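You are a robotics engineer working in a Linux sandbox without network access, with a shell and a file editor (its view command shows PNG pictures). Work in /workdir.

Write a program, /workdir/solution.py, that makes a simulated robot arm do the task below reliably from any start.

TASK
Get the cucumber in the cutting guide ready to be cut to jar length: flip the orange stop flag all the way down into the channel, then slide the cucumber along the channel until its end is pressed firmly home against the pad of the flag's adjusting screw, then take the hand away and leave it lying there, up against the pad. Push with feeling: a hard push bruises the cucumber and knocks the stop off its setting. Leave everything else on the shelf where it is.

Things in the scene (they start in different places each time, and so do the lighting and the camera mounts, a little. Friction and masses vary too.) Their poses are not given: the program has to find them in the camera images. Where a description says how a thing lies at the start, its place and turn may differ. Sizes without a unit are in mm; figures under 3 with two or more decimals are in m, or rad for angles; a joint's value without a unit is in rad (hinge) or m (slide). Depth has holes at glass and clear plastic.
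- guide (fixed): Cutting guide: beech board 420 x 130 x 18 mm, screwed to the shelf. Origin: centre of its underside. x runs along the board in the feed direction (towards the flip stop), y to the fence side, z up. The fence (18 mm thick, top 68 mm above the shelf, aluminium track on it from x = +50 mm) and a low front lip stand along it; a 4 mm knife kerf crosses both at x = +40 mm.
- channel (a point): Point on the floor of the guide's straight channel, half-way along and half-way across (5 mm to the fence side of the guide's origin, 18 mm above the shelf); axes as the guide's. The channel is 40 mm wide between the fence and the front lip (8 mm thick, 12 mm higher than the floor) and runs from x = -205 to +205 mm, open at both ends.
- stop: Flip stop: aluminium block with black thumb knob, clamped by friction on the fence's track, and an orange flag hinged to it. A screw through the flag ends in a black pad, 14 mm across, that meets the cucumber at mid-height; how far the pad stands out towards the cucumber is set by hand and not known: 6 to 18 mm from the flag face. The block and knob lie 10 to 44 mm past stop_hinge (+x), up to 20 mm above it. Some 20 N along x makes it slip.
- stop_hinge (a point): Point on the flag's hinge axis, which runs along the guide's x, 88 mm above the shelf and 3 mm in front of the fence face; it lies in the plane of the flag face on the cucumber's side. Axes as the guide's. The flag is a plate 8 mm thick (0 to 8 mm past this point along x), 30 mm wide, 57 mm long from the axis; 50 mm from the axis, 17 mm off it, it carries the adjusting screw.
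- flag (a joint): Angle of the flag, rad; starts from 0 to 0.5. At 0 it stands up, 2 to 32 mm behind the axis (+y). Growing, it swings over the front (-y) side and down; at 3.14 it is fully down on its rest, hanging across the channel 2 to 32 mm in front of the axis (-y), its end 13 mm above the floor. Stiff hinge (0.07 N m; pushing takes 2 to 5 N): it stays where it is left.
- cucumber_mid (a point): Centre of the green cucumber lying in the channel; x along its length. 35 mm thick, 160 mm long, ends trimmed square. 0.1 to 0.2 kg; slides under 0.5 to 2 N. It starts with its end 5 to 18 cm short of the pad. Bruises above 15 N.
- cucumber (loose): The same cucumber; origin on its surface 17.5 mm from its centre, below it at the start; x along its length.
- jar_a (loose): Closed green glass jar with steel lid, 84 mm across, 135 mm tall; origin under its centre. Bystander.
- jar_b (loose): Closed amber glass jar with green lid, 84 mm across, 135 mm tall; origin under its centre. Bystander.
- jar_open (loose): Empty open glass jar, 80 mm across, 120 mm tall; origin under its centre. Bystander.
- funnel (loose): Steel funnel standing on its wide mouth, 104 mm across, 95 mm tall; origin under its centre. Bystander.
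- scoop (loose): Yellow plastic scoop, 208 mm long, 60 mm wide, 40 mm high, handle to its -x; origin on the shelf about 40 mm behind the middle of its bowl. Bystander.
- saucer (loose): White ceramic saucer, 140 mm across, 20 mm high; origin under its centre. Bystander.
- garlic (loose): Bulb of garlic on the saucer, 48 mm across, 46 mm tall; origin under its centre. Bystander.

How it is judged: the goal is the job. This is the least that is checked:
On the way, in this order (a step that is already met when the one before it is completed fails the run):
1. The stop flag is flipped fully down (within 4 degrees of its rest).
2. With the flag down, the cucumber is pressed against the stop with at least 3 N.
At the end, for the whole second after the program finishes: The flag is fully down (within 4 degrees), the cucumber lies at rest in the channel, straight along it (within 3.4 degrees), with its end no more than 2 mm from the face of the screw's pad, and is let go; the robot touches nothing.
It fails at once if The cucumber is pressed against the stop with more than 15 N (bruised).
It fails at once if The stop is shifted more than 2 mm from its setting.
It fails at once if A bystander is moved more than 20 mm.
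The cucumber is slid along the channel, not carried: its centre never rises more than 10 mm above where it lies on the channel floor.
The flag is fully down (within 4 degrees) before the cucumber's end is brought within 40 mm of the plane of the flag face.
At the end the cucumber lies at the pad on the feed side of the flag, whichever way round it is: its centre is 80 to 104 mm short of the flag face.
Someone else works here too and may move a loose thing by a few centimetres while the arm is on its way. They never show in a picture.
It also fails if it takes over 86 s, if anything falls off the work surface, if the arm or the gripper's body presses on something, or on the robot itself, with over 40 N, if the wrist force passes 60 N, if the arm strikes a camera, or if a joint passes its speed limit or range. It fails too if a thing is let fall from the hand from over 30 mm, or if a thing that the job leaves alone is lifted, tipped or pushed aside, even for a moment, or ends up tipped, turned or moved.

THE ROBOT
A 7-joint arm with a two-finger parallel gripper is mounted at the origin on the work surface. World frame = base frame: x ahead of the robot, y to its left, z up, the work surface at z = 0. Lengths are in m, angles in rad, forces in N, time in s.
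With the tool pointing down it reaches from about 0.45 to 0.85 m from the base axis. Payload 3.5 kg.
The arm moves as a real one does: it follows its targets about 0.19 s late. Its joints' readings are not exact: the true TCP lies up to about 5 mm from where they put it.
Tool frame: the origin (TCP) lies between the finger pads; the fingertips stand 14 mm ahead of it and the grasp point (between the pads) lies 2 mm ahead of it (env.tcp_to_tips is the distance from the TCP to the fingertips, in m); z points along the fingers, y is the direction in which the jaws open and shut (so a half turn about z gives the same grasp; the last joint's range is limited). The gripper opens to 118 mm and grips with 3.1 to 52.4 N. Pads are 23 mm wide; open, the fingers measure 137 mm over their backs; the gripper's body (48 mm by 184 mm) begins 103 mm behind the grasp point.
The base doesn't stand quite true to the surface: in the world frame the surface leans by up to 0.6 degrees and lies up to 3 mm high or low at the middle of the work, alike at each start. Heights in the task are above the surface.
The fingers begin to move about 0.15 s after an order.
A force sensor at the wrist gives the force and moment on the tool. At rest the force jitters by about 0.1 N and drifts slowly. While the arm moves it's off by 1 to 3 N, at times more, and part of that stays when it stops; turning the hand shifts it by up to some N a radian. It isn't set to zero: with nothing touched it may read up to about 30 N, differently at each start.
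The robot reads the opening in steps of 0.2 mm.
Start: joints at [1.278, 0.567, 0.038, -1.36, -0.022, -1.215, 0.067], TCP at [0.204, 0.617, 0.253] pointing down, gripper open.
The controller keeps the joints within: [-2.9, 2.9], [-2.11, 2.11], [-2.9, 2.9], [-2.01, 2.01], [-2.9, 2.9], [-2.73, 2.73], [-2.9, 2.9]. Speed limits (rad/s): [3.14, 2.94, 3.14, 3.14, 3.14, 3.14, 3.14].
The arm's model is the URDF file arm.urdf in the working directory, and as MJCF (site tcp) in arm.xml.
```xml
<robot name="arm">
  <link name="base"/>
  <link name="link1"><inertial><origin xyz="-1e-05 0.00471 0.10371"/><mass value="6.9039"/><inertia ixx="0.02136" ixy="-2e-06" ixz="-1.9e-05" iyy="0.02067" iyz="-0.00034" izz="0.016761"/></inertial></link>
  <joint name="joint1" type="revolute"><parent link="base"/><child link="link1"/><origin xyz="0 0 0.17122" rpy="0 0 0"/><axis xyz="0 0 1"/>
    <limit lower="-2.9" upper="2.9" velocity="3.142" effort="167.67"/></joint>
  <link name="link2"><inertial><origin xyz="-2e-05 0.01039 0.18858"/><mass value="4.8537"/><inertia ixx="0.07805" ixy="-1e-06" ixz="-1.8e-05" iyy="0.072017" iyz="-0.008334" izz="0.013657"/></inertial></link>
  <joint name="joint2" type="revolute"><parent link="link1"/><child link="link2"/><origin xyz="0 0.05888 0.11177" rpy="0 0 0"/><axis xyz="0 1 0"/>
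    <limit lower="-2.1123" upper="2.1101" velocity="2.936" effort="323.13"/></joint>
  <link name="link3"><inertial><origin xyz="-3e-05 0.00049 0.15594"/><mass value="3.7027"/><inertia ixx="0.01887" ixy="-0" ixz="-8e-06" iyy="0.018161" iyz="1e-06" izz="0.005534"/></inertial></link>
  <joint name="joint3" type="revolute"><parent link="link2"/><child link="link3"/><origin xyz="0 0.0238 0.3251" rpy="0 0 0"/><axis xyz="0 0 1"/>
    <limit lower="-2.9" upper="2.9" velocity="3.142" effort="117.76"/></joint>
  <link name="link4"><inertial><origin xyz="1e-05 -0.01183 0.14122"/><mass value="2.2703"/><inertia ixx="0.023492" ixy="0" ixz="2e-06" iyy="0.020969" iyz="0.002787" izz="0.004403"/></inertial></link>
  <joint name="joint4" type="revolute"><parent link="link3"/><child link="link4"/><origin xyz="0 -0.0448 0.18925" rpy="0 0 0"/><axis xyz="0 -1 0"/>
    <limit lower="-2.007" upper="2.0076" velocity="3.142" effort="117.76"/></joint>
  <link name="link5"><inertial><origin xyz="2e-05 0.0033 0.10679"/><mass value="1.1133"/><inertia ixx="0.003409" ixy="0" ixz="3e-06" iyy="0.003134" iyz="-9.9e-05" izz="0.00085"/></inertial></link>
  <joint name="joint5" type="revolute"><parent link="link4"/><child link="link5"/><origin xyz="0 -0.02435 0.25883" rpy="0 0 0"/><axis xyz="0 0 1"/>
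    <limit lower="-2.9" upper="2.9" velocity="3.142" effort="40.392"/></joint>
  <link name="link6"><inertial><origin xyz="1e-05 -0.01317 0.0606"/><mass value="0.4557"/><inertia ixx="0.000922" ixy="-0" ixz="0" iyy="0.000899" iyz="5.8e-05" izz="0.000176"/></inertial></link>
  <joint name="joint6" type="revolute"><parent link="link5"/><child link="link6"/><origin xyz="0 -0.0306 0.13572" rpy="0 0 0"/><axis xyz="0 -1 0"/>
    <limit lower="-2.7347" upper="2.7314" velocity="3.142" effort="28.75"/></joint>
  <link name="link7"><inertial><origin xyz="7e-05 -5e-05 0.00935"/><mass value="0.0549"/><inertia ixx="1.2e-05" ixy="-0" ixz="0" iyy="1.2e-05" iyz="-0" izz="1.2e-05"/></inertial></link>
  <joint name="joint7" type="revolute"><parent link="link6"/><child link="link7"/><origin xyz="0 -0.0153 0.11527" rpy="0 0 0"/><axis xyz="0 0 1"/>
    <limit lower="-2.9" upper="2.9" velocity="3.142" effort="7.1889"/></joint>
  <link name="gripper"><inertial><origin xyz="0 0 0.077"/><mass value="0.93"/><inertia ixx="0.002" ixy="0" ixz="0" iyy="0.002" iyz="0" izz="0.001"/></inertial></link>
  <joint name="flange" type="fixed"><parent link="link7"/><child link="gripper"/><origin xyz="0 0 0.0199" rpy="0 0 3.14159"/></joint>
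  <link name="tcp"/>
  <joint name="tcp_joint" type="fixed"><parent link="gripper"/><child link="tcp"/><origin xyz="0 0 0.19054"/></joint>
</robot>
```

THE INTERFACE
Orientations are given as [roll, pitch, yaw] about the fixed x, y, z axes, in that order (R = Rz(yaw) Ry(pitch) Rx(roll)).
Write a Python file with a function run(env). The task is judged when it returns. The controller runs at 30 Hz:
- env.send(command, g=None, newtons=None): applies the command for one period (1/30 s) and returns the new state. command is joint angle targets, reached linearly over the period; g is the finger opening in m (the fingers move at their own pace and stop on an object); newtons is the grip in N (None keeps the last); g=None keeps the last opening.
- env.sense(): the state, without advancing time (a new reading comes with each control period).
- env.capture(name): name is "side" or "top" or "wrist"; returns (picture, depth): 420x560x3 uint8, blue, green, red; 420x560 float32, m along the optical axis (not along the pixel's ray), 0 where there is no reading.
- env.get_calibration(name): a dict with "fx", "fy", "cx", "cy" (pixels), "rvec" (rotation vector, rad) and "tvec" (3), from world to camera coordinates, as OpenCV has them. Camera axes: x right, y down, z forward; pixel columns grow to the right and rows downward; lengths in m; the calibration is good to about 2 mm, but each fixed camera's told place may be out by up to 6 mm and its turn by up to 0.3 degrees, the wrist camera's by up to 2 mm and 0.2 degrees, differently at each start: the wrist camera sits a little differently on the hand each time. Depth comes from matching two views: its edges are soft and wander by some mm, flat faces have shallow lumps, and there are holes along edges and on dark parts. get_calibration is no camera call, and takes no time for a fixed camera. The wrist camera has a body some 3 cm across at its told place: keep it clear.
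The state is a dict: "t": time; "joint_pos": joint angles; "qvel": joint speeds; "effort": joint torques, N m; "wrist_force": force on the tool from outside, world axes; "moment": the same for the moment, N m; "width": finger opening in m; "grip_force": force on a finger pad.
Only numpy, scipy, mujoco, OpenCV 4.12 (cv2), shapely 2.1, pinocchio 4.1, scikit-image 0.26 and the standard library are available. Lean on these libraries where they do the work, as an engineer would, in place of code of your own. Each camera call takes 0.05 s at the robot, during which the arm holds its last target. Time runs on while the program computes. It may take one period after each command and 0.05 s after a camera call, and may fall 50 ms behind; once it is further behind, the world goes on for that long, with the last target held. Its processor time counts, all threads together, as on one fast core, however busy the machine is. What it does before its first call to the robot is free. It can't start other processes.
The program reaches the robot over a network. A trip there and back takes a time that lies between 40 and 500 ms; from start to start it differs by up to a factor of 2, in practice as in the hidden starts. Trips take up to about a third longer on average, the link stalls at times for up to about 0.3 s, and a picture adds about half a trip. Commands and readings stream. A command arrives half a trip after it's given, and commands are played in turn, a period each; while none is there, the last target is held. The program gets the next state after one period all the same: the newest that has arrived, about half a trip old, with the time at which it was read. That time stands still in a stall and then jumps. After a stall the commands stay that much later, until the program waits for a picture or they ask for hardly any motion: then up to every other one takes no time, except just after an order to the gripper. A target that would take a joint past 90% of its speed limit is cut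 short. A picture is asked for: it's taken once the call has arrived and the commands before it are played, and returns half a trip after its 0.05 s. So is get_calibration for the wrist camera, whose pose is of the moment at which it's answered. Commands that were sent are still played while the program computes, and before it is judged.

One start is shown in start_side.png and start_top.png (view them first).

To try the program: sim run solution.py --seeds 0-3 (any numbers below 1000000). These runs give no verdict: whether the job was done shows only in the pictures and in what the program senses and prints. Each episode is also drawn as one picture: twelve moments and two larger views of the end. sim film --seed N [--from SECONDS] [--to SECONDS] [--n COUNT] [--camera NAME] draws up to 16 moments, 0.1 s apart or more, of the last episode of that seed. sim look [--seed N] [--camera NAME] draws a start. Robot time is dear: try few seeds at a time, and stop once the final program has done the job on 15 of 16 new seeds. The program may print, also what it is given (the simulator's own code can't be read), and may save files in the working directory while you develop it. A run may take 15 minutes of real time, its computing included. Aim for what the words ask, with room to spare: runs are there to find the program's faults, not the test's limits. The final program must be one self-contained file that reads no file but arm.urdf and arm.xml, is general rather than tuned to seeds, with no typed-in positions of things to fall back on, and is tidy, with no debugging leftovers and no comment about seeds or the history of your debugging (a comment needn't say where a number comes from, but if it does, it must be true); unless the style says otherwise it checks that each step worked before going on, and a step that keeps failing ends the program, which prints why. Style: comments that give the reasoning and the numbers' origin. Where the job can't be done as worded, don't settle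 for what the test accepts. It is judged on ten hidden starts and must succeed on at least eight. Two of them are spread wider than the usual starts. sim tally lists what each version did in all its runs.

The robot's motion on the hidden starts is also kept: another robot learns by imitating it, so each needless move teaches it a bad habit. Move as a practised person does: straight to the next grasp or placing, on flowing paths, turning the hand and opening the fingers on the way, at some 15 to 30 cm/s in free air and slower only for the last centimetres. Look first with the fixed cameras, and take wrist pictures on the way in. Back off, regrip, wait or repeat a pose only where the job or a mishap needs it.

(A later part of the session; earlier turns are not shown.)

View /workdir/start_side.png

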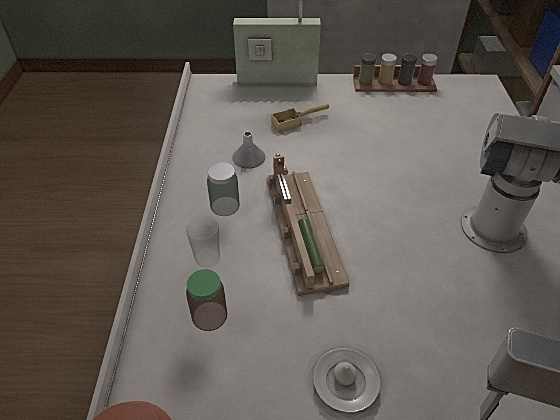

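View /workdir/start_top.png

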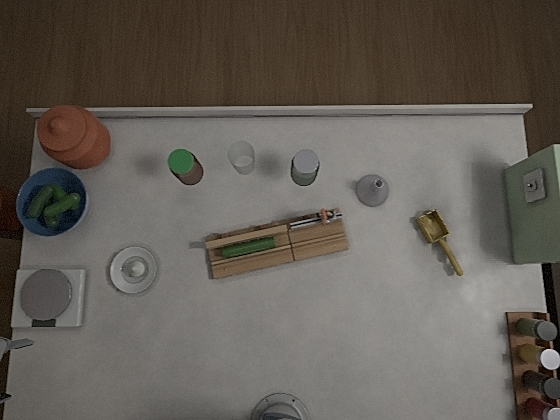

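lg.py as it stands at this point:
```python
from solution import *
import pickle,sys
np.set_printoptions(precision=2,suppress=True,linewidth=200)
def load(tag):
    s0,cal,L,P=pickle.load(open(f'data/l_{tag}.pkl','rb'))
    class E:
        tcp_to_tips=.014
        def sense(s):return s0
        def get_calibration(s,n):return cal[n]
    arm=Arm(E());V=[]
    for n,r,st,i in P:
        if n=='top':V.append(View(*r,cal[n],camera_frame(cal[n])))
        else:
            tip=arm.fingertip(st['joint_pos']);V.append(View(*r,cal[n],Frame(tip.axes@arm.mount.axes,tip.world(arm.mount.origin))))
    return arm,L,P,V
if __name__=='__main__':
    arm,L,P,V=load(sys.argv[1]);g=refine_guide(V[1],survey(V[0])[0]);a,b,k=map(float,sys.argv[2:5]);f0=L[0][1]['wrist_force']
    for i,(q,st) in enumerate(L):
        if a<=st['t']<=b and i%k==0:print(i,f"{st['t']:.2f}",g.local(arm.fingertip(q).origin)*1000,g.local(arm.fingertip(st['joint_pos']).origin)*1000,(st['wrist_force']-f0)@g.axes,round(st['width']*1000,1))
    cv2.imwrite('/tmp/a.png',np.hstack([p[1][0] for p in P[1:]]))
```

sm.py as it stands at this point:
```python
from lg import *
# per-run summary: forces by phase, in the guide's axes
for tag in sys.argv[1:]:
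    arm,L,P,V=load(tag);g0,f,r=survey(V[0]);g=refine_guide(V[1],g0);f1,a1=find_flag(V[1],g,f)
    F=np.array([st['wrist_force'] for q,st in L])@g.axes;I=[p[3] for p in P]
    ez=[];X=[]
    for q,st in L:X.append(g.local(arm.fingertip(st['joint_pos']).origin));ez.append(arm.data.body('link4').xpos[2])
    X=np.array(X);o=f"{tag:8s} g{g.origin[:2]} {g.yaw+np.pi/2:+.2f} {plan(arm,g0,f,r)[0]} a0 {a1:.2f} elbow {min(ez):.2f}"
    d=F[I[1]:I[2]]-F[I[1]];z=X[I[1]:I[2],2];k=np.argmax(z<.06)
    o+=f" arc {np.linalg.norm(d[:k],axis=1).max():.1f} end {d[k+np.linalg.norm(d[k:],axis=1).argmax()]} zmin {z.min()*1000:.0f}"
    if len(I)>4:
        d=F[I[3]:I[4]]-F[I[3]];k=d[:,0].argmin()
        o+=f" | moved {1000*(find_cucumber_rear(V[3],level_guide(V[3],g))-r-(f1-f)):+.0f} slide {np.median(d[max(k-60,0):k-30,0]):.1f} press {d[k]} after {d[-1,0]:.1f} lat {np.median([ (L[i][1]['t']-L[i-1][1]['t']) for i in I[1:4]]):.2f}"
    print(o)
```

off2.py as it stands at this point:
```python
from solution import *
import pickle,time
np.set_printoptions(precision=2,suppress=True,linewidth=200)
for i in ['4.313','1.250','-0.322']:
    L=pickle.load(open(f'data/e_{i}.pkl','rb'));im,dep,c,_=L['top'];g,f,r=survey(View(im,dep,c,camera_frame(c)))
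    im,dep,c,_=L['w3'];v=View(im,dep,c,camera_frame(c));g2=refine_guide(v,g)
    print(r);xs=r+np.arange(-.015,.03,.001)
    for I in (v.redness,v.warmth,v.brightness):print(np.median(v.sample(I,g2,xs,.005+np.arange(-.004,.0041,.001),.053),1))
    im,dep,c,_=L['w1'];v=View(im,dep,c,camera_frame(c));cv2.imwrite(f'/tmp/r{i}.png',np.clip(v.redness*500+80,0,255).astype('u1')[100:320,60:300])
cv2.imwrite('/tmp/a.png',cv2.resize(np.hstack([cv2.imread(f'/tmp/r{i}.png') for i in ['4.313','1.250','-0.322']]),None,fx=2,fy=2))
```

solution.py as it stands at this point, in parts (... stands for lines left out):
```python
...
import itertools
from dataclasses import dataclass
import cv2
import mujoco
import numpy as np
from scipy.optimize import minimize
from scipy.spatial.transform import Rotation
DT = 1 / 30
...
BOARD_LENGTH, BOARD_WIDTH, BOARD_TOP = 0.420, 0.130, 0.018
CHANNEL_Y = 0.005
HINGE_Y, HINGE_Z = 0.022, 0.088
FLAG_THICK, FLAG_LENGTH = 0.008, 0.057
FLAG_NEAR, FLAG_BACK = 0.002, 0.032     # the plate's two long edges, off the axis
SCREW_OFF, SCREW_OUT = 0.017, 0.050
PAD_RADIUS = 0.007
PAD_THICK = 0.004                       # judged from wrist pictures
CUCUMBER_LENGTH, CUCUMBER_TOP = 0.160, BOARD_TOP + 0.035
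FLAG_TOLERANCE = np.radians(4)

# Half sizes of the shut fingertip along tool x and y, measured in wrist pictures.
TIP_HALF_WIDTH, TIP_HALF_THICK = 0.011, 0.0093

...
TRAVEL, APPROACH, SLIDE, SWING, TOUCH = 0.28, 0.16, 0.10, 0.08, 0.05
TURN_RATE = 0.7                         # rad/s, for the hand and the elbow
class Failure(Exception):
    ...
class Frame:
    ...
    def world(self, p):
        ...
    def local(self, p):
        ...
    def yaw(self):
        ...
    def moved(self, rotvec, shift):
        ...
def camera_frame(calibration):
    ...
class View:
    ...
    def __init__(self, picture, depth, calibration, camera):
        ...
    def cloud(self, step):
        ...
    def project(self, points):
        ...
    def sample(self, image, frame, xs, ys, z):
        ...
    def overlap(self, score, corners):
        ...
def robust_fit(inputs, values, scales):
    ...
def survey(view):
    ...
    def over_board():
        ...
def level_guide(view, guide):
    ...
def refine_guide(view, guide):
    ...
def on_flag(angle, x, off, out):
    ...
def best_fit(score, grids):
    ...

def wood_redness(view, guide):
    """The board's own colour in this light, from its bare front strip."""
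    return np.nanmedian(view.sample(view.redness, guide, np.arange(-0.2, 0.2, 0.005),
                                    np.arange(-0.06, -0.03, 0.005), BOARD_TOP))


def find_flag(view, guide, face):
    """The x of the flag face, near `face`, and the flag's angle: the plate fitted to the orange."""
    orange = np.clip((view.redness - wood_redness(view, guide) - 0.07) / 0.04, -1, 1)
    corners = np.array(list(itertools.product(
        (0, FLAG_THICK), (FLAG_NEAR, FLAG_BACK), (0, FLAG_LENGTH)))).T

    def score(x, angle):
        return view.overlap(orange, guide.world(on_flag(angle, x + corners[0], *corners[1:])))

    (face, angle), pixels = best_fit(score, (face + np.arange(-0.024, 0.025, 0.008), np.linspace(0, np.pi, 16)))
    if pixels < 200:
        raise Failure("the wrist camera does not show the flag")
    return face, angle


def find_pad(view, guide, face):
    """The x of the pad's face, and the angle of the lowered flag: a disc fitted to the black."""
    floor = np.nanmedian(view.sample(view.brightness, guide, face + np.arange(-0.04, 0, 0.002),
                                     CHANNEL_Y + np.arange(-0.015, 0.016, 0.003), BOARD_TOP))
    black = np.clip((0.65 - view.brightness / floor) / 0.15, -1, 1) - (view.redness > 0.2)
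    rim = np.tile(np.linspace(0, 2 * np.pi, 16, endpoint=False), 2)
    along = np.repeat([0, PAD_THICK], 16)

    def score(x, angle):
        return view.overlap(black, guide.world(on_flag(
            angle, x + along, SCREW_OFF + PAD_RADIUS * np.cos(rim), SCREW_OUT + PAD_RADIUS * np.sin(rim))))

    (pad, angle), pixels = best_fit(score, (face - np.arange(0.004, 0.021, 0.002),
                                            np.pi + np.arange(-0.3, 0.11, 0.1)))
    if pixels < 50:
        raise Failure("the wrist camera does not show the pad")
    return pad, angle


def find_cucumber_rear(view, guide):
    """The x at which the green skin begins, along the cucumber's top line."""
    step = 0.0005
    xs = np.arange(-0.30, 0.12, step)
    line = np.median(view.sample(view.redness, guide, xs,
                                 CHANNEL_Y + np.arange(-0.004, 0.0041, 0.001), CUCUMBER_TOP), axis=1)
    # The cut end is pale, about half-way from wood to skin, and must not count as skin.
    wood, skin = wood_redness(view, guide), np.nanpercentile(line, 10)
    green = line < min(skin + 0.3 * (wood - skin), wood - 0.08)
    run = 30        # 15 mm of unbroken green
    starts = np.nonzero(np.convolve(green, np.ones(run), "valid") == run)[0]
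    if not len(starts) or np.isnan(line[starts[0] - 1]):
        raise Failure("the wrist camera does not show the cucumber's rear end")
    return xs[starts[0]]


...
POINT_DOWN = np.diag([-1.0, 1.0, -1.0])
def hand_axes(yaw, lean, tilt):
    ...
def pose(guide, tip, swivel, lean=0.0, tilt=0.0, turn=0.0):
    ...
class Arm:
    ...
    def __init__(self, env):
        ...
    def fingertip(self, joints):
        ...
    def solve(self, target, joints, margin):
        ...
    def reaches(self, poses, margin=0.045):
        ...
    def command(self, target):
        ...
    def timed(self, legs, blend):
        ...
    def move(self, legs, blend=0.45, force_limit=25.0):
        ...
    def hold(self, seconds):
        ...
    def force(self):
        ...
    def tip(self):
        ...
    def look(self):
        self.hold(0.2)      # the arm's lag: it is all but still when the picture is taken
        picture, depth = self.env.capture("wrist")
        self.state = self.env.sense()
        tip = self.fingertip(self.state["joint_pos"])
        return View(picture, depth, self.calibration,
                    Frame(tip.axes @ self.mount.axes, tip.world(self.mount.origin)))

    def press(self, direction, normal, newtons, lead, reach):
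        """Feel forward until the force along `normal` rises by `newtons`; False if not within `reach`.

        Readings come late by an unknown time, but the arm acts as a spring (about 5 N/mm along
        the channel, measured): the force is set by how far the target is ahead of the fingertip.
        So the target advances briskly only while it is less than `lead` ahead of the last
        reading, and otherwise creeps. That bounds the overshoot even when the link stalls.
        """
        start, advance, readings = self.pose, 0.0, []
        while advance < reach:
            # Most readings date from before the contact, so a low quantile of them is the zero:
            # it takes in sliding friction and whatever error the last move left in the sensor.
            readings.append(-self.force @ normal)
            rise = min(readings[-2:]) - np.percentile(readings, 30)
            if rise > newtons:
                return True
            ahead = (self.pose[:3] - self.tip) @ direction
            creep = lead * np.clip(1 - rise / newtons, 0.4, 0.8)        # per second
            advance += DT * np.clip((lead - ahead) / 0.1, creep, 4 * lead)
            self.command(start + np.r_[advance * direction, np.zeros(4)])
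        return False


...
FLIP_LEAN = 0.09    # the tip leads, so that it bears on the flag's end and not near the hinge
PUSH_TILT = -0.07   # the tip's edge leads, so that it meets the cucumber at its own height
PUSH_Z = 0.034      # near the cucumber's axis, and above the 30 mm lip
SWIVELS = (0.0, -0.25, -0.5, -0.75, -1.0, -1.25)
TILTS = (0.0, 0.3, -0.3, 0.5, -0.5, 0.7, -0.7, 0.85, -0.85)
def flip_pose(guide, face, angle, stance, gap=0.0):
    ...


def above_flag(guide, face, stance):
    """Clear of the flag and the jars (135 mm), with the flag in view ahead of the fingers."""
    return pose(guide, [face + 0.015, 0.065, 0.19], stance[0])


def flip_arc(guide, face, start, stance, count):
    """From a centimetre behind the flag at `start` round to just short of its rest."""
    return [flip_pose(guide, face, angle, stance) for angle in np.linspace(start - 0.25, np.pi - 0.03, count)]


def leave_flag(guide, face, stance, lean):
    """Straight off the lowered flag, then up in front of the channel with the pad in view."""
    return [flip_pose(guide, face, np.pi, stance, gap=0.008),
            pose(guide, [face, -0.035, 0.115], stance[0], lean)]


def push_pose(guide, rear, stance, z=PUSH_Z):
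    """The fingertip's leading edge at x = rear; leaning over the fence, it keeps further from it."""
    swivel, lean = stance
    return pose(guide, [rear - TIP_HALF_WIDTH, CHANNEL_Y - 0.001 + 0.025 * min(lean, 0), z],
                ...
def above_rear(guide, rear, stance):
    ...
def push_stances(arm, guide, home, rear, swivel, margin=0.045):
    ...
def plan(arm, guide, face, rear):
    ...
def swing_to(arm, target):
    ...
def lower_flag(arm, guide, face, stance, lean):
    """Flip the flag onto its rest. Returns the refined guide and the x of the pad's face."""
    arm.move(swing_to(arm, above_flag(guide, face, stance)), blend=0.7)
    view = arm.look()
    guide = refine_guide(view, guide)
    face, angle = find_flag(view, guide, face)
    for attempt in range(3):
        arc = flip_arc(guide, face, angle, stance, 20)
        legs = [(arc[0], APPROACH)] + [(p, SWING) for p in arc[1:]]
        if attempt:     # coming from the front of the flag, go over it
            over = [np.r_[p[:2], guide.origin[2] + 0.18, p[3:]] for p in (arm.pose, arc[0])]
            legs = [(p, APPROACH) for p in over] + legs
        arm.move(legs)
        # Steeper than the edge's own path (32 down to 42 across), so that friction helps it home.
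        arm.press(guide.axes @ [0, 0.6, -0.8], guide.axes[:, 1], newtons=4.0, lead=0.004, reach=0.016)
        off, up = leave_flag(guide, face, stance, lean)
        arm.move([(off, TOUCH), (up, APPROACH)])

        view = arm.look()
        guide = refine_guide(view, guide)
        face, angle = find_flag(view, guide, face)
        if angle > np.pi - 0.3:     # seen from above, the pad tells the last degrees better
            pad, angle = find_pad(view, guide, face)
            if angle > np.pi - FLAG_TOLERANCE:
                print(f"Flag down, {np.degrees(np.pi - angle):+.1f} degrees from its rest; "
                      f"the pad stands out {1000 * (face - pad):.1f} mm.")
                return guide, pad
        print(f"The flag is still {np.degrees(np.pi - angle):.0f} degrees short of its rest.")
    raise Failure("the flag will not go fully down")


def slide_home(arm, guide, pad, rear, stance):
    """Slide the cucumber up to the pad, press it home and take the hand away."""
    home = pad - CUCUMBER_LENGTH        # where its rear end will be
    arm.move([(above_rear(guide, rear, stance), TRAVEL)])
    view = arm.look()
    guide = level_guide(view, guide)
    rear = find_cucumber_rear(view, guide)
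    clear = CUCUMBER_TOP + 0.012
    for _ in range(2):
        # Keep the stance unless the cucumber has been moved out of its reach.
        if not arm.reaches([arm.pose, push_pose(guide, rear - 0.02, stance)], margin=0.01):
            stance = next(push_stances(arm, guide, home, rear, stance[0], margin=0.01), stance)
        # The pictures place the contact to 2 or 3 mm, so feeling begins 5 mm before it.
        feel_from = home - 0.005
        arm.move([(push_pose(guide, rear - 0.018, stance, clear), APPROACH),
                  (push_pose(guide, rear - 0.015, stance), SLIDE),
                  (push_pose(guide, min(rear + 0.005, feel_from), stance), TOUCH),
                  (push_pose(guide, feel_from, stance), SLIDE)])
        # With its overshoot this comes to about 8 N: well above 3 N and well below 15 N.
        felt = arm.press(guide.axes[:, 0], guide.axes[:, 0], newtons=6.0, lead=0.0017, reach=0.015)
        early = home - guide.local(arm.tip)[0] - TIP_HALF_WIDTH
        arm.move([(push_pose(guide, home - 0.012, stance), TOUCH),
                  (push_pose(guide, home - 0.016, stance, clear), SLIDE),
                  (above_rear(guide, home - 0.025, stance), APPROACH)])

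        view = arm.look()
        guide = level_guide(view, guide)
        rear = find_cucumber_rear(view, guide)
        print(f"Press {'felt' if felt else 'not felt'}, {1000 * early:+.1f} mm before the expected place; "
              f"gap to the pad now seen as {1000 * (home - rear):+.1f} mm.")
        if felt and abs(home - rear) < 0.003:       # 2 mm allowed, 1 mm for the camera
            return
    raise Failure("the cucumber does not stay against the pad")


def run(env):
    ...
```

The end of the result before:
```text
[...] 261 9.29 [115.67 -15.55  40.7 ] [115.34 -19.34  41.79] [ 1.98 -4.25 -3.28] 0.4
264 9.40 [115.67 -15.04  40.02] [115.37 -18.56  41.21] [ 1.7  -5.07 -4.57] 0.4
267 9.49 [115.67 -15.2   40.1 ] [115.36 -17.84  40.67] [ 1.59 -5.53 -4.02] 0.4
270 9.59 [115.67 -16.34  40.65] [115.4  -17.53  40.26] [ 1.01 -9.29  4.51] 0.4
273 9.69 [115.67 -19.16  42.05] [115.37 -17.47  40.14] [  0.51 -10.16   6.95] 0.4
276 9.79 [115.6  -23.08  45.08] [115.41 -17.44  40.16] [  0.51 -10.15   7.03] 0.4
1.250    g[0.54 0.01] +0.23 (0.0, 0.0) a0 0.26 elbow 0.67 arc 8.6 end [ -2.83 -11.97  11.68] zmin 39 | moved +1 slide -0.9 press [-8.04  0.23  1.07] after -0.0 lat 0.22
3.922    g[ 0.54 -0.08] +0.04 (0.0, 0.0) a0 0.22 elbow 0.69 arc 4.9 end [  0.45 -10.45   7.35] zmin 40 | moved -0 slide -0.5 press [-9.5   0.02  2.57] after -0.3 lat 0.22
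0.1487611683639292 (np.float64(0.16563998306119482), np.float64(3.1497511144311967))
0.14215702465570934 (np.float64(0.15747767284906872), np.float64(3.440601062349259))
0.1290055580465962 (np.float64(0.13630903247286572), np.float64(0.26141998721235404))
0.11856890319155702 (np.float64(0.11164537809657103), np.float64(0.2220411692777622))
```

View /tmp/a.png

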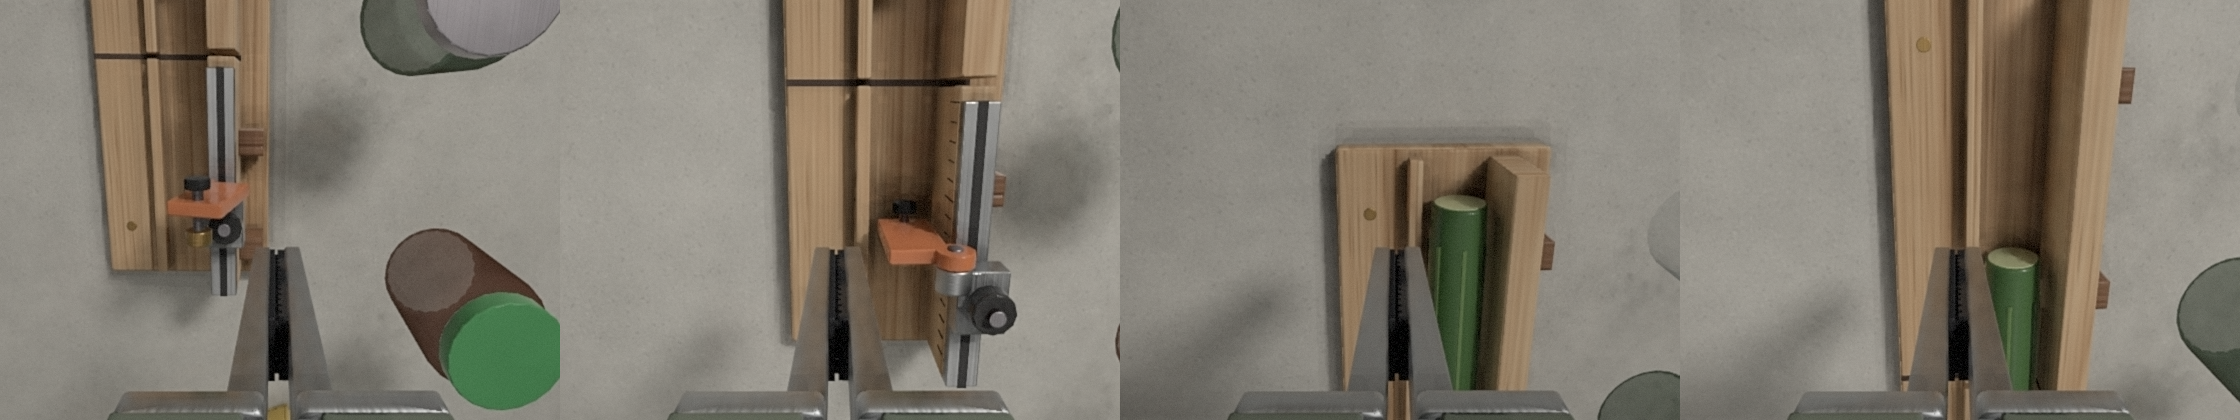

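```bash
cd /workdir; python - <<'E'
s=open('solution.py').read()
a=s.index("def find_flag(");b=s.index("def find_pad(")
s=s[:a]+'''def find_flag(view, guide, face):
    """The x of the flag face, near `face`, and the flag's angle."""
    orange = np.clip((view.redness - wood_redness(view, guide) - 0.07) / 0.04, -1, 1)
    # From above, a raised and a lowered flag can have much the same outline, so depth gives
    # the rough place. Shaded wood is reddish too: the floor, lip and fence are left out.
    points, pixels = view.cloud(2)
    x, y, z = guide.local(points[cv2.erode(orange, np.ones((5, 5)))[pixels] > 0]).T
    radius = np.hypot(y - HINGE_Y, z - HINGE_Z)
    plate = ((np.abs(x - face) < 0.035) & (radius > 0.015) & (radius < 0.07)
             & (z > 0.035) & ((y < 0.02) | (z > 0.08)))
    if plate.sum() < 20:
        raise Failure("the wrist camera does not show the flag")
    bearing = np.arctan2(z[plate].mean() - HINGE_Z, y[plate].mean() - HINGE_Y)
    rough = (bearing - np.arctan2(FLAG_LENGTH, FLAG_NEAR + FLAG_BACK) + 1) % (2 * np.pi) - 1

    # The plate's outline, fitted to the orange, gives the exact place.
    corners = np.array(list(itertools.product(
        (0, FLAG_THICK), (FLAG_NEAR, FLAG_BACK), (0, FLAG_LENGTH)))).T

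    def score(x, angle):
        return view.overlap(orange, guide.world(on_flag(angle, x + corners[0], *corners[1:])))

    (face, angle), matched = best_fit(score, (np.median(x[plate]) + np.arange(-0.009, 0.004, 0.003),
                                              rough + np.arange(-0.45, 0.61, 0.15)))
    if matched < 200:
        raise Failure("the orange seen by the wrist camera does not fit the flag")
    return face, angle


'''+s[b:]
s=s.replace('''    (pad, angle), pixels = best_fit(score, (face - np.arange(0.004, 0.021, 0.002),
                                            np.pi + np.arange(-0.3, 0.11, 0.1)))
    if pixels < 50:''','''    (pad, angle), matched = best_fit(score, (face - np.arange(0.004, 0.021, 0.002),
                                             np.pi + np.arange(-0.3, 0.11, 0.1)))
    if matched < 50:''')
s=s.replace('''def press(self, direction, normal, newtons, lead, reach):
        """Feel forward until the force along `normal` rises by `newtons`; False if not within `reach`.''','''def press(self, direction, newtons, lead, reach):
        """Feel forward until the resistance rises by `newtons`; False if it doesn't within `reach`.''').replace("-self.force @ normal","-self.force @ direction")
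s=s.replace("guide.axes @ [0, 0.6, -0.8], guide.axes[:, 1], newtons=4.0, lead=0.004, reach=0.016","guide.axes @ [0, 0.6, -0.8], newtons=4.5, lead=0.004, reach=0.012")
s=s.replace("guide.axes[:, 0], guide.axes[:, 0], newtons","guide.axes[:, 0], newtons")
a=s.index("def flip_arc(");b=s.index("def leave_flag(")
s=s[:a]+'''def flip_arc(guide, face, start, stance, count):
    """From a centimetre behind the flag at `start` round to its rest.

    Joint friction leaves the arm 2 to 4 mm short of its target here, so the arc runs a little over.
    """
    return [flip_pose(guide, face, angle, stance, gap=np.interp(angle, [start - 0.15, start + 0.1], [0.007, 0]))
            for angle in np.linspace(start - 0.15, np.pi + 0.03, count)]


'''+s[b:]
s=s.replace('''    face, angle = find_flag(view, guide, face)
    for attempt''','''    face, angle = find_flag(view, guide, face)
    for attempt''')
open('solution.py','w').write(s)
E
cat > ov.py <<'E'
from lg import *
T=[]
def crop(v,im,c,polys,S=5,h=36):
    u,w=np.round(v.project(c)).astype(int);p=np.pad(im,((h,h),(h,h),(0,0)))[w:w+2*h,u:u+2*h]
    p=cv2.resize(cv2.convertScaleAbs(p,alpha=1.5),None,fx=S,fy=S,interpolation=cv2.INTER_CUBIC)
    for P in polys:
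        q=((v.project(P)-[u-h,w-h]+.5)*S-.5).round().astype('i4');cv2.polylines(p,[cv2.convexHull(q)],True,(255,255,0),1)
    return p
cor=np.array(list(itertools.product((0, FLAG_THICK), (FLAG_NEAR, FLAG_BACK), (0, FLAG_LENGTH)))).T
rim = np.tile(np.linspace(0, 2 * np.pi, 16, endpoint=False), 2);al=np.repeat([0, PAD_THICK], 16)
for tag in sys.argv[1:]:
    arm,L,P,V=load(tag);g0,f,r=survey(V[0]);g=refine_guide(V[1],g0);f,a=find_flag(V[1],g,f);o=[f*1000,a]
    B=g.world(on_flag(a,f+cor[0],*cor[1:]));row=[crop(V[1],P[1][1][0],B.mean(0),[B],3,60)]
    if len(V)>2:
        g=refine_guide(V[2],g);f,a=find_flag(V[2],g,f);p,a2=find_pad(V[2],g,f);o+=[f*1000,a,p*1000,np.degrees(np.pi-a2)]
        B=g.world(on_flag(a,f+cor[0],*cor[1:]));D=g.world(on_flag(a2,p+al,.017+.007*np.cos(rim),.05+.007*np.sin(rim)))
        row.append(crop(V[2],P[2][1][0],D.mean(0),[B,D]))
    if len(V)>4:
        g=level_guide(V[-1],g);r=find_cucumber_rear(V[-1],g);o+=[(p-.16-r)*1000]
        D=g.world(np.c_[r+0*rim,.005+.0175*np.cos(rim),.0355+.0175*np.sin(rim)]);row.append(crop(V[-1],P[-1][1][0],D.mean(0),[D]))
    print(tag,np.array(o));T.append(np.vstack(row+[np.zeros((360,360,3),'u1')]*(3-len(row))))
T+=[T[0]*0]*(-len(T)%4 if len(T)>4 else 0)
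cv2.imwrite('/tmp/a.png',np.vstack([np.hstack(T[i:i+4]) for i in range(0,len(T),4)]))
E
python ov.py 4.313 -0.322 1.250 3.922
```

View /tmp/a.png

```text
4.313 [147.8    0.46]
-0.322 [139.15   0.38]
1.250 [136.33   0.26 135.98   3.15 121.22   0.41   0.72]
3.922 [111.64   0.22 110.54   3.16 101.88  -2.48   2.38]
```

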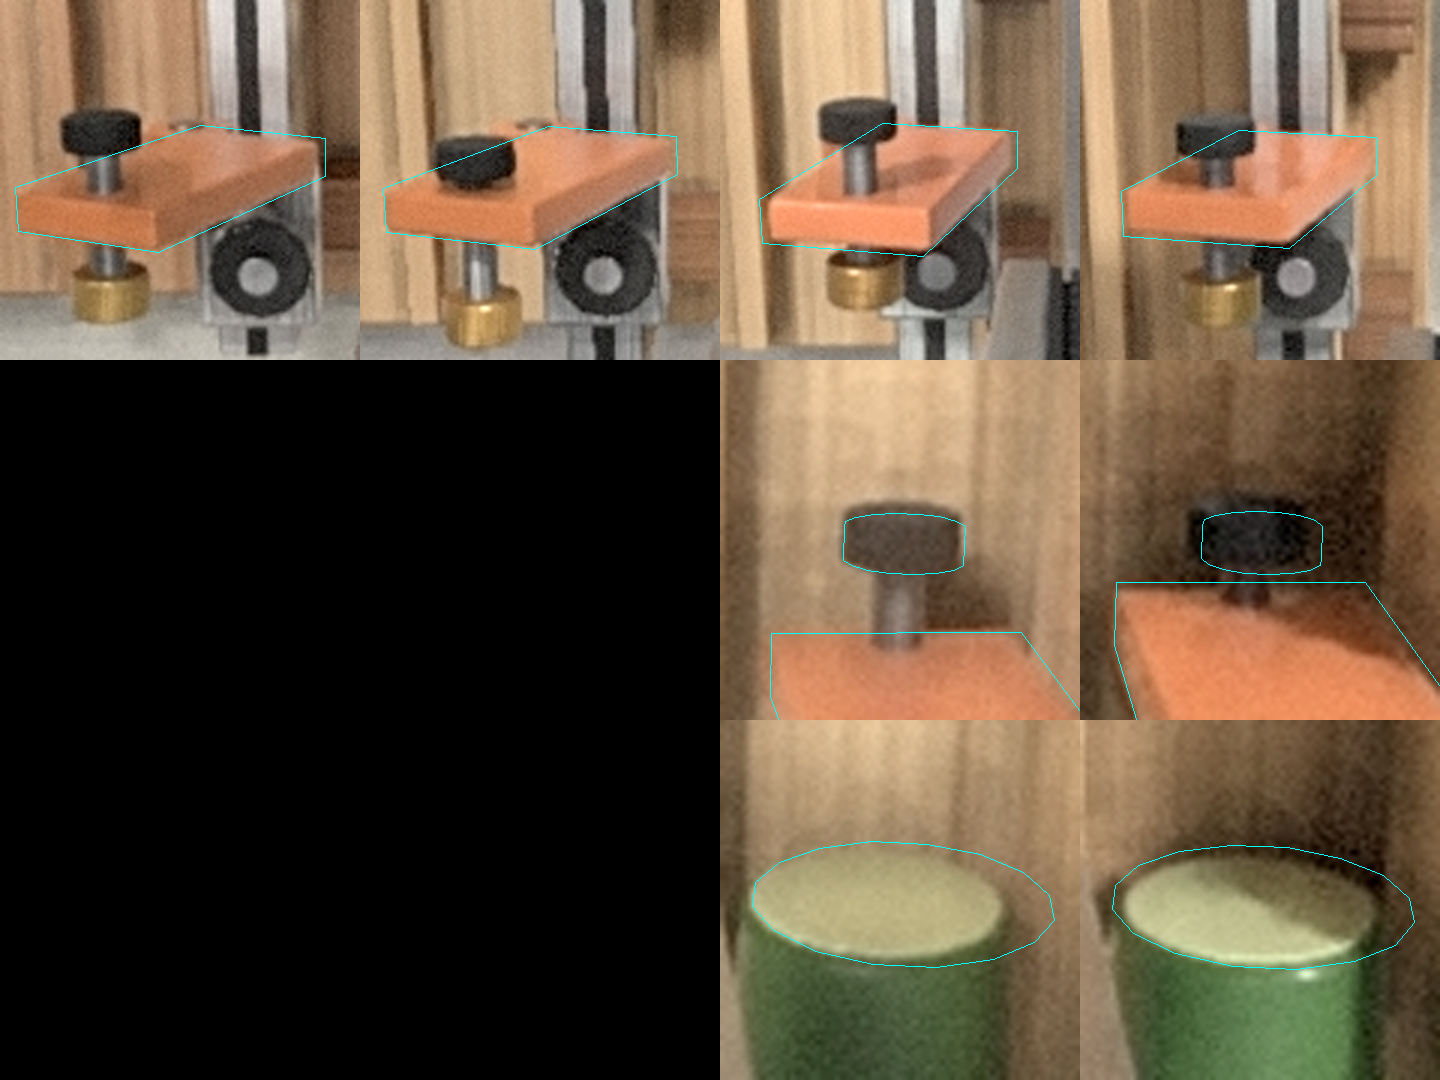

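```bash
cd /workdir; python - <<'E'
s=open('solution.py').read()
a=s.index("    floor = np.nanmedian(view.sample(view.brightness");b=s.index("    rim = np.tile")
s=s[:a]+'''    xs, ys = face + np.arange(-0.05, -0.02, 0.002), CHANNEL_Y + np.arange(-0.012, 0.013, 0.003)
    brightness, warmth = (np.nanmedian(view.sample(image, guide, xs, ys, BOARD_TOP))
                          for image in (view.brightness, view.warmth))
    # Shadows on the channel's floor can be nearly as dark as the pad, but they stay brown.
    black = np.clip(np.minimum((0.75 - view.brightness / brightness) / 0.2,
                               (0.75 - view.warmth / warmth) / 0.25), -1, 1)
'''+s[b:]
s=s.replace("PAD_THICK = 0.004 ","PAD_THICK = 0.005 ")
s=s.replace('''    line = np.median(view.sample(view.redness, guide, xs,
                                 CHANNEL_Y + np.arange(-0.004, 0.0041, 0.001), CUCUMBER_TOP), axis=1)''','''    ys = CHANNEL_Y + np.arange(-0.004, 0.0041, 0.001)
    # The end is rounded off: the cut face's rim lies about 2 mm below the top.
    line = np.median(view.sample(view.redness, guide, xs, ys, CUCUMBER_TOP - 0.002), axis=1)''')
open('solution.py','w').write(s)
E
python ov.py 1.250 3.922; cat solution.py hook.py > dev.py; sim run dev.py --seeds 0,2,4,6 | tee /tmp/o; T=$(awk '/ log /{print $2}' /tmp/o); python sm.py $T; python ov.py $T 1.250 3.922
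```

View /tmp/a.png

```text
seed 0: ran (27.38 s, 0.25 s of it while the program computed)
  peaks (forces smoothed over 0.04 s; joint_speed as a share of its limit): {'wrist_N': 22.45, 'joint_speed': 0.29}
  printed:
    Flag down, +2.9 degrees from its rest; the pad stands out 12.9 mm.
    Press felt, -2.5 mm before the expected place; gap to the pad now seen as -3.9 mm.
    Press felt, -2.4 mm before the expected place; gap to the pad now seen as -4.9 mm.
    Stopped: the cucumber does not stay against the pad.
    log 4.313
seed 2: ran (27.21 s)
  peaks (forces smoothed over 0.04 s; joint_speed as a share of its limit): {'wrist_N': 20.07, 'joint_speed': 0.26}
  printed:
    Flag down, -1.2 degrees from its rest; the pad stands out 9.7 mm.
    Press felt, -1.9 mm before the expected place; gap to the pad now seen as -3.8 mm.
    Press felt, -1.8 mm before the expected place; gap to the pad now seen as -3.8 mm.
    Stopped: the cucumber does not stay against the pad.
    log -0.322
seed 4: ran (5.99 s, 0.07 s of it while the program computed)
  peaks (forces smoothed over 0.04 s; joint_speed as a share of its limit): {'wrist_N': 0.9, 'joint_speed': 0.15}
  printed:
    Stopped: the orange seen by the wrist camera does not fit the flag.
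    log -9.750
seed 6: ran (21.45 s, 0.12 s of it while the program computed)
  peaks (forces smoothed over 0.04 s; joint_speed as a share of its limit): {'wrist_N': 22.17, 'joint_speed': 0.31}
  printed:
    Flag down, +3.6 degrees from its rest; the pad stands out 11.9 mm.
    Press felt, -1.6 mm before the expected place; gap to the pad now seen as -2.0 mm.
    Done: the cucumber lies against the pad.
    log -4.361
seed 0 drawn, picture: /workdir/pics/film_23_0.png
seed 2 drawn, picture: /workdir/pics/film_23_2.png
seed 4 drawn, picture: /workdir/pics/film_23_4.png
seed 6 drawn, picture: /workdir/pics/film_23_6.png
4 run
4.313    g[ 0.42 -0.01] -0.24 (-1.25, -0.7) a0 0.46 elbow 0.39 arc 3.0 end [ -9.37 -14.22  14.53] zmin 51 | moved +3 slide -0.7 press [-8.44 -0.47  3.08] after -0.2 lat 0.28
-0.322   g[ 0.47 -0.1 ] -0.20 (-0.5, 0.0) a0 0.38 elbow 0.63 arc 3.2 end [ -0.17 -14.15  14.28] zmin 40 | moved +6 slide -0.6 press [-8.91 -0.28 -0.52] after -0.4 lat 0.26
4.313 [147.8    0.46 146.52   3.11 133.58   2.97  -4.92]
-0.322 [138.85   0.38 137.98   3.2  128.32  -1.24  -3.68]
Traceback (most recent call last):
  File "/workdir/ov.py", line 15, in <module>
    g=refine_guide(V[2],g);f,a=find_flag(V[2],g,f);p,a2=find_pad(V[2],g,f);o+=[f*1000,a,p*1000,np.degrees(np.pi-a2)]
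                                                        ~~~~~~~~^^^^^^^^^^
  File "/workdir/solution.py", line 281, in find_pad
    raise Failure("the wrist camera does not show the pad")
solution.Failure: the wrist camera does not show the pad
Traceback (most recent call last):
  File "/workdir/sm.py", line 4, in <module>
    arm,L,P,V=load(tag);g0,f,r=survey(V[0]);g=refine_guide(V[1],g0);f1,a1=find_flag(V[1],g,f)
                                                                          ~~~~~~~~~^^^^^^^^^^
  File "/workdir/solution.py", line 259, in find_flag
    raise Failure("the orange seen by the wrist camera does not fit the flag")
solution.Failure: the orange seen by the wrist camera does not fit the flag
Traceback (most recent call last):
  File "/workdir/ov.py", line 12, in <module>
    arm,L,P,V=load(tag);g0,f,r=survey(V[0]);g=refine_guide(V[1],g0);f,a=find_flag(V[1],g,f);o=[f*1000,a]
                                                                        ~~~~~~~~~^^^^^^^^^^
  File "/workdir/solution.py", line 259, in find_flag
    raise Failure("the orange seen by the wrist camera does not fit the flag")
solution.Failure: the orange seen by the wrist camera does not fit the flag
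```

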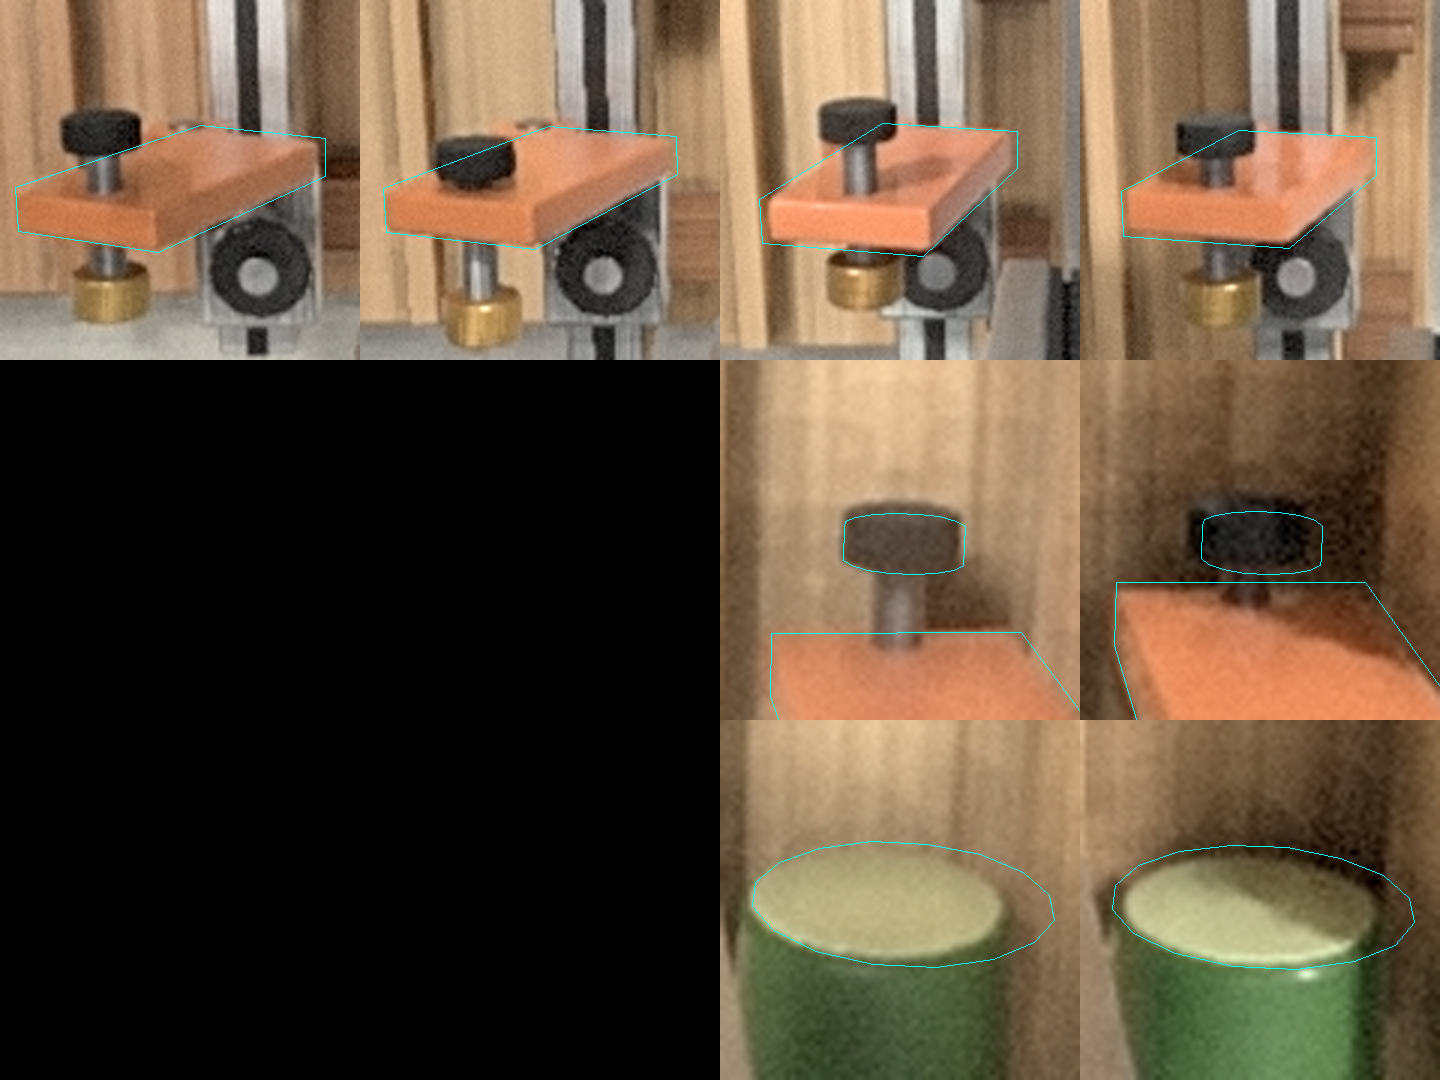

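```bash
cd /workdir; cat > raw.py <<'E'
from lg import *
T=[]
def crop(v,im,c,S=4,h=30):
    u,w=np.round(v.project(c)).astype(int);p=np.pad(im,((h,h),(h,h),(0,0)))[w:w+2*h,u:u+2*h]
    return cv2.resize(p,None,fx=S,fy=S,interpolation=cv2.INTER_NEAREST)
def gray(x):return cv2.cvtColor(np.clip(x,0,255).astype('u1'),cv2.COLOR_GRAY2BGR)
for tag in sys.argv[1:]:
    arm,L,P,V=load(tag);g0,f,r=survey(V[0]);g=refine_guide(V[1],g0);v=V[1];c=g.world([f,.025,.12])
    w=wood_redness(v,g);print(tag,w)
    row=[crop(v,I,c,2,60) for I in (P[1][1][0],gray((v.redness-w)*600+80))]
    if len(V)>2:
        v=V[2];g=refine_guide(v,g);f,a=find_flag(v,g,f);c=g.world([f-.008,.005,.038])
        row+=[crop(v,I,c) for I in (cv2.convertScaleAbs(P[2][1][0],alpha=1.5),gray(v.warmth*600+40),gray(np.log(v.brightness/10)*90),gray((v.depth-v.camera.local(c)[2])*5000+100))]
    T.append(np.hstack(row+[row[0]*0]*(6-len(row))))
cv2.imwrite('/tmp/a.png',np.vstack(T))
E
python raw.py 4.313 1.250 -0.322 3.922 -9.750 -4.361; python lg.py 4.313 7.5 9.8 3 >/tmp/x; cat /tmp/x; python raw.py 4.313 1.250 -0.322 3.922 -9.750 -4.361 >/dev/null
```

View /tmp/a.png

```text
4.313 0.11308466
1.250 0.07995707
-0.322 0.08682158
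3.922 0.089096546
-9.750 0.09958629
-4.361 0.08167734
198 7.53 [159.79 -34.62  78.22] [160.72 -33.32 104.43] [0.18 0.54 1.24] 0.4
201 7.64 [159.78 -32.34  70.64] [160.25 -35.23  95.6 ] [0.78 0.   1.21] 0.4
204 7.74 [159.76 -28.95  63.52] [159.94 -35.48  87.81] [ 0.22 -0.44  1.44] 0.4
207 7.84 [159.75 -25.05  57.45] [159.8  -34.57  80.03] [ 0.04 -0.26  1.48] 0.4
210 7.93 [159.74 -22.08  53.55] [159.81 -33.21  73.11] [-0.73 -0.65  1.3 ] 0.4
213 8.04 [159.74 -20.81  52.05] [160.06 -32.17  65.61] [-0.25 -0.56  0.58] 0.4
216 8.14 [159.74 -20.65  51.86] [159.69 -29.63  59.86] [ 1.87 -2.09  0.16] 0.4
219 8.24 [159.74 -20.45  51.59] [159.26 -25.95  55.66] [ 2.14 -2.48 -0.7 ] 0.4
222 8.33 [159.74 -20.25  51.33] [159.27 -23.76  53.5 ] [ 2.3  -2.82 -1.47] 0.4
225 8.44 [159.74 -19.86  50.81] [159.31 -22.45  52.32] [ 1.38 -4.32 -2.93] 0.4
228 8.53 [159.74 -19.21  49.94] [159.5  -22.07  51.93] [-1.33 -6.65 -0.82] 0.4
231 8.65 [159.74 -18.87  49.49] [159.64 -21.92  51.7 ] [-3.32 -8.55  3.19] 0.4
234 8.74 [159.74 -19.04  49.54] [159.8  -21.73  51.46] [ -6.24 -10.77   8.2 ] 0.4
237 8.84 [159.74 -20.25  49.93] [159.97 -21.57  51.17] [ -9.2  -13.17  12.8 ] 0.4
240 8.94 [159.72 -23.19  50.96] [160.09 -21.56  50.95] [ -9.58 -14.13  13.64] 0.4
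243 9.03 [159.53 -26.87  53.11] [160.1  -21.51  50.9 ] [ -9.36 -14.16  14.35] 0.4
246 9.14 [158.92 -29.47  57.01] [160.11 -21.52  50.9 ] [ -9.33 -14.07  14.52] 0.4
249 9.23 [157.92 -30.63  62.49] [160.1  -21.87  50.67] [-4.   -8.24  7.68] 0.4
252 9.33 [156.74 -31.19  68.64] [159.52 -22.28  51.45] [ 0.17 -0.83 -2.04] 0.4
255 9.43 [155.54 -31.71  74.83] [158.23 -23.15  54.78] [-0.6  -0.13 -0.38] 0.4
258 9.55 [154.35 -32.22  81.03] [158.01 -22.83  61.26] [ 0.03  0.64 -0.66] 0.4
261 9.63 [153.16 -32.74  87.22] [157.44 -23.37  66.19] [0.24 0.77 0.03] 0.4
264 9.73 [151.97 -33.26  93.42] [157.02 -25.27  71.3 ] [-0.2   0.46 -0.47] 0.4
```

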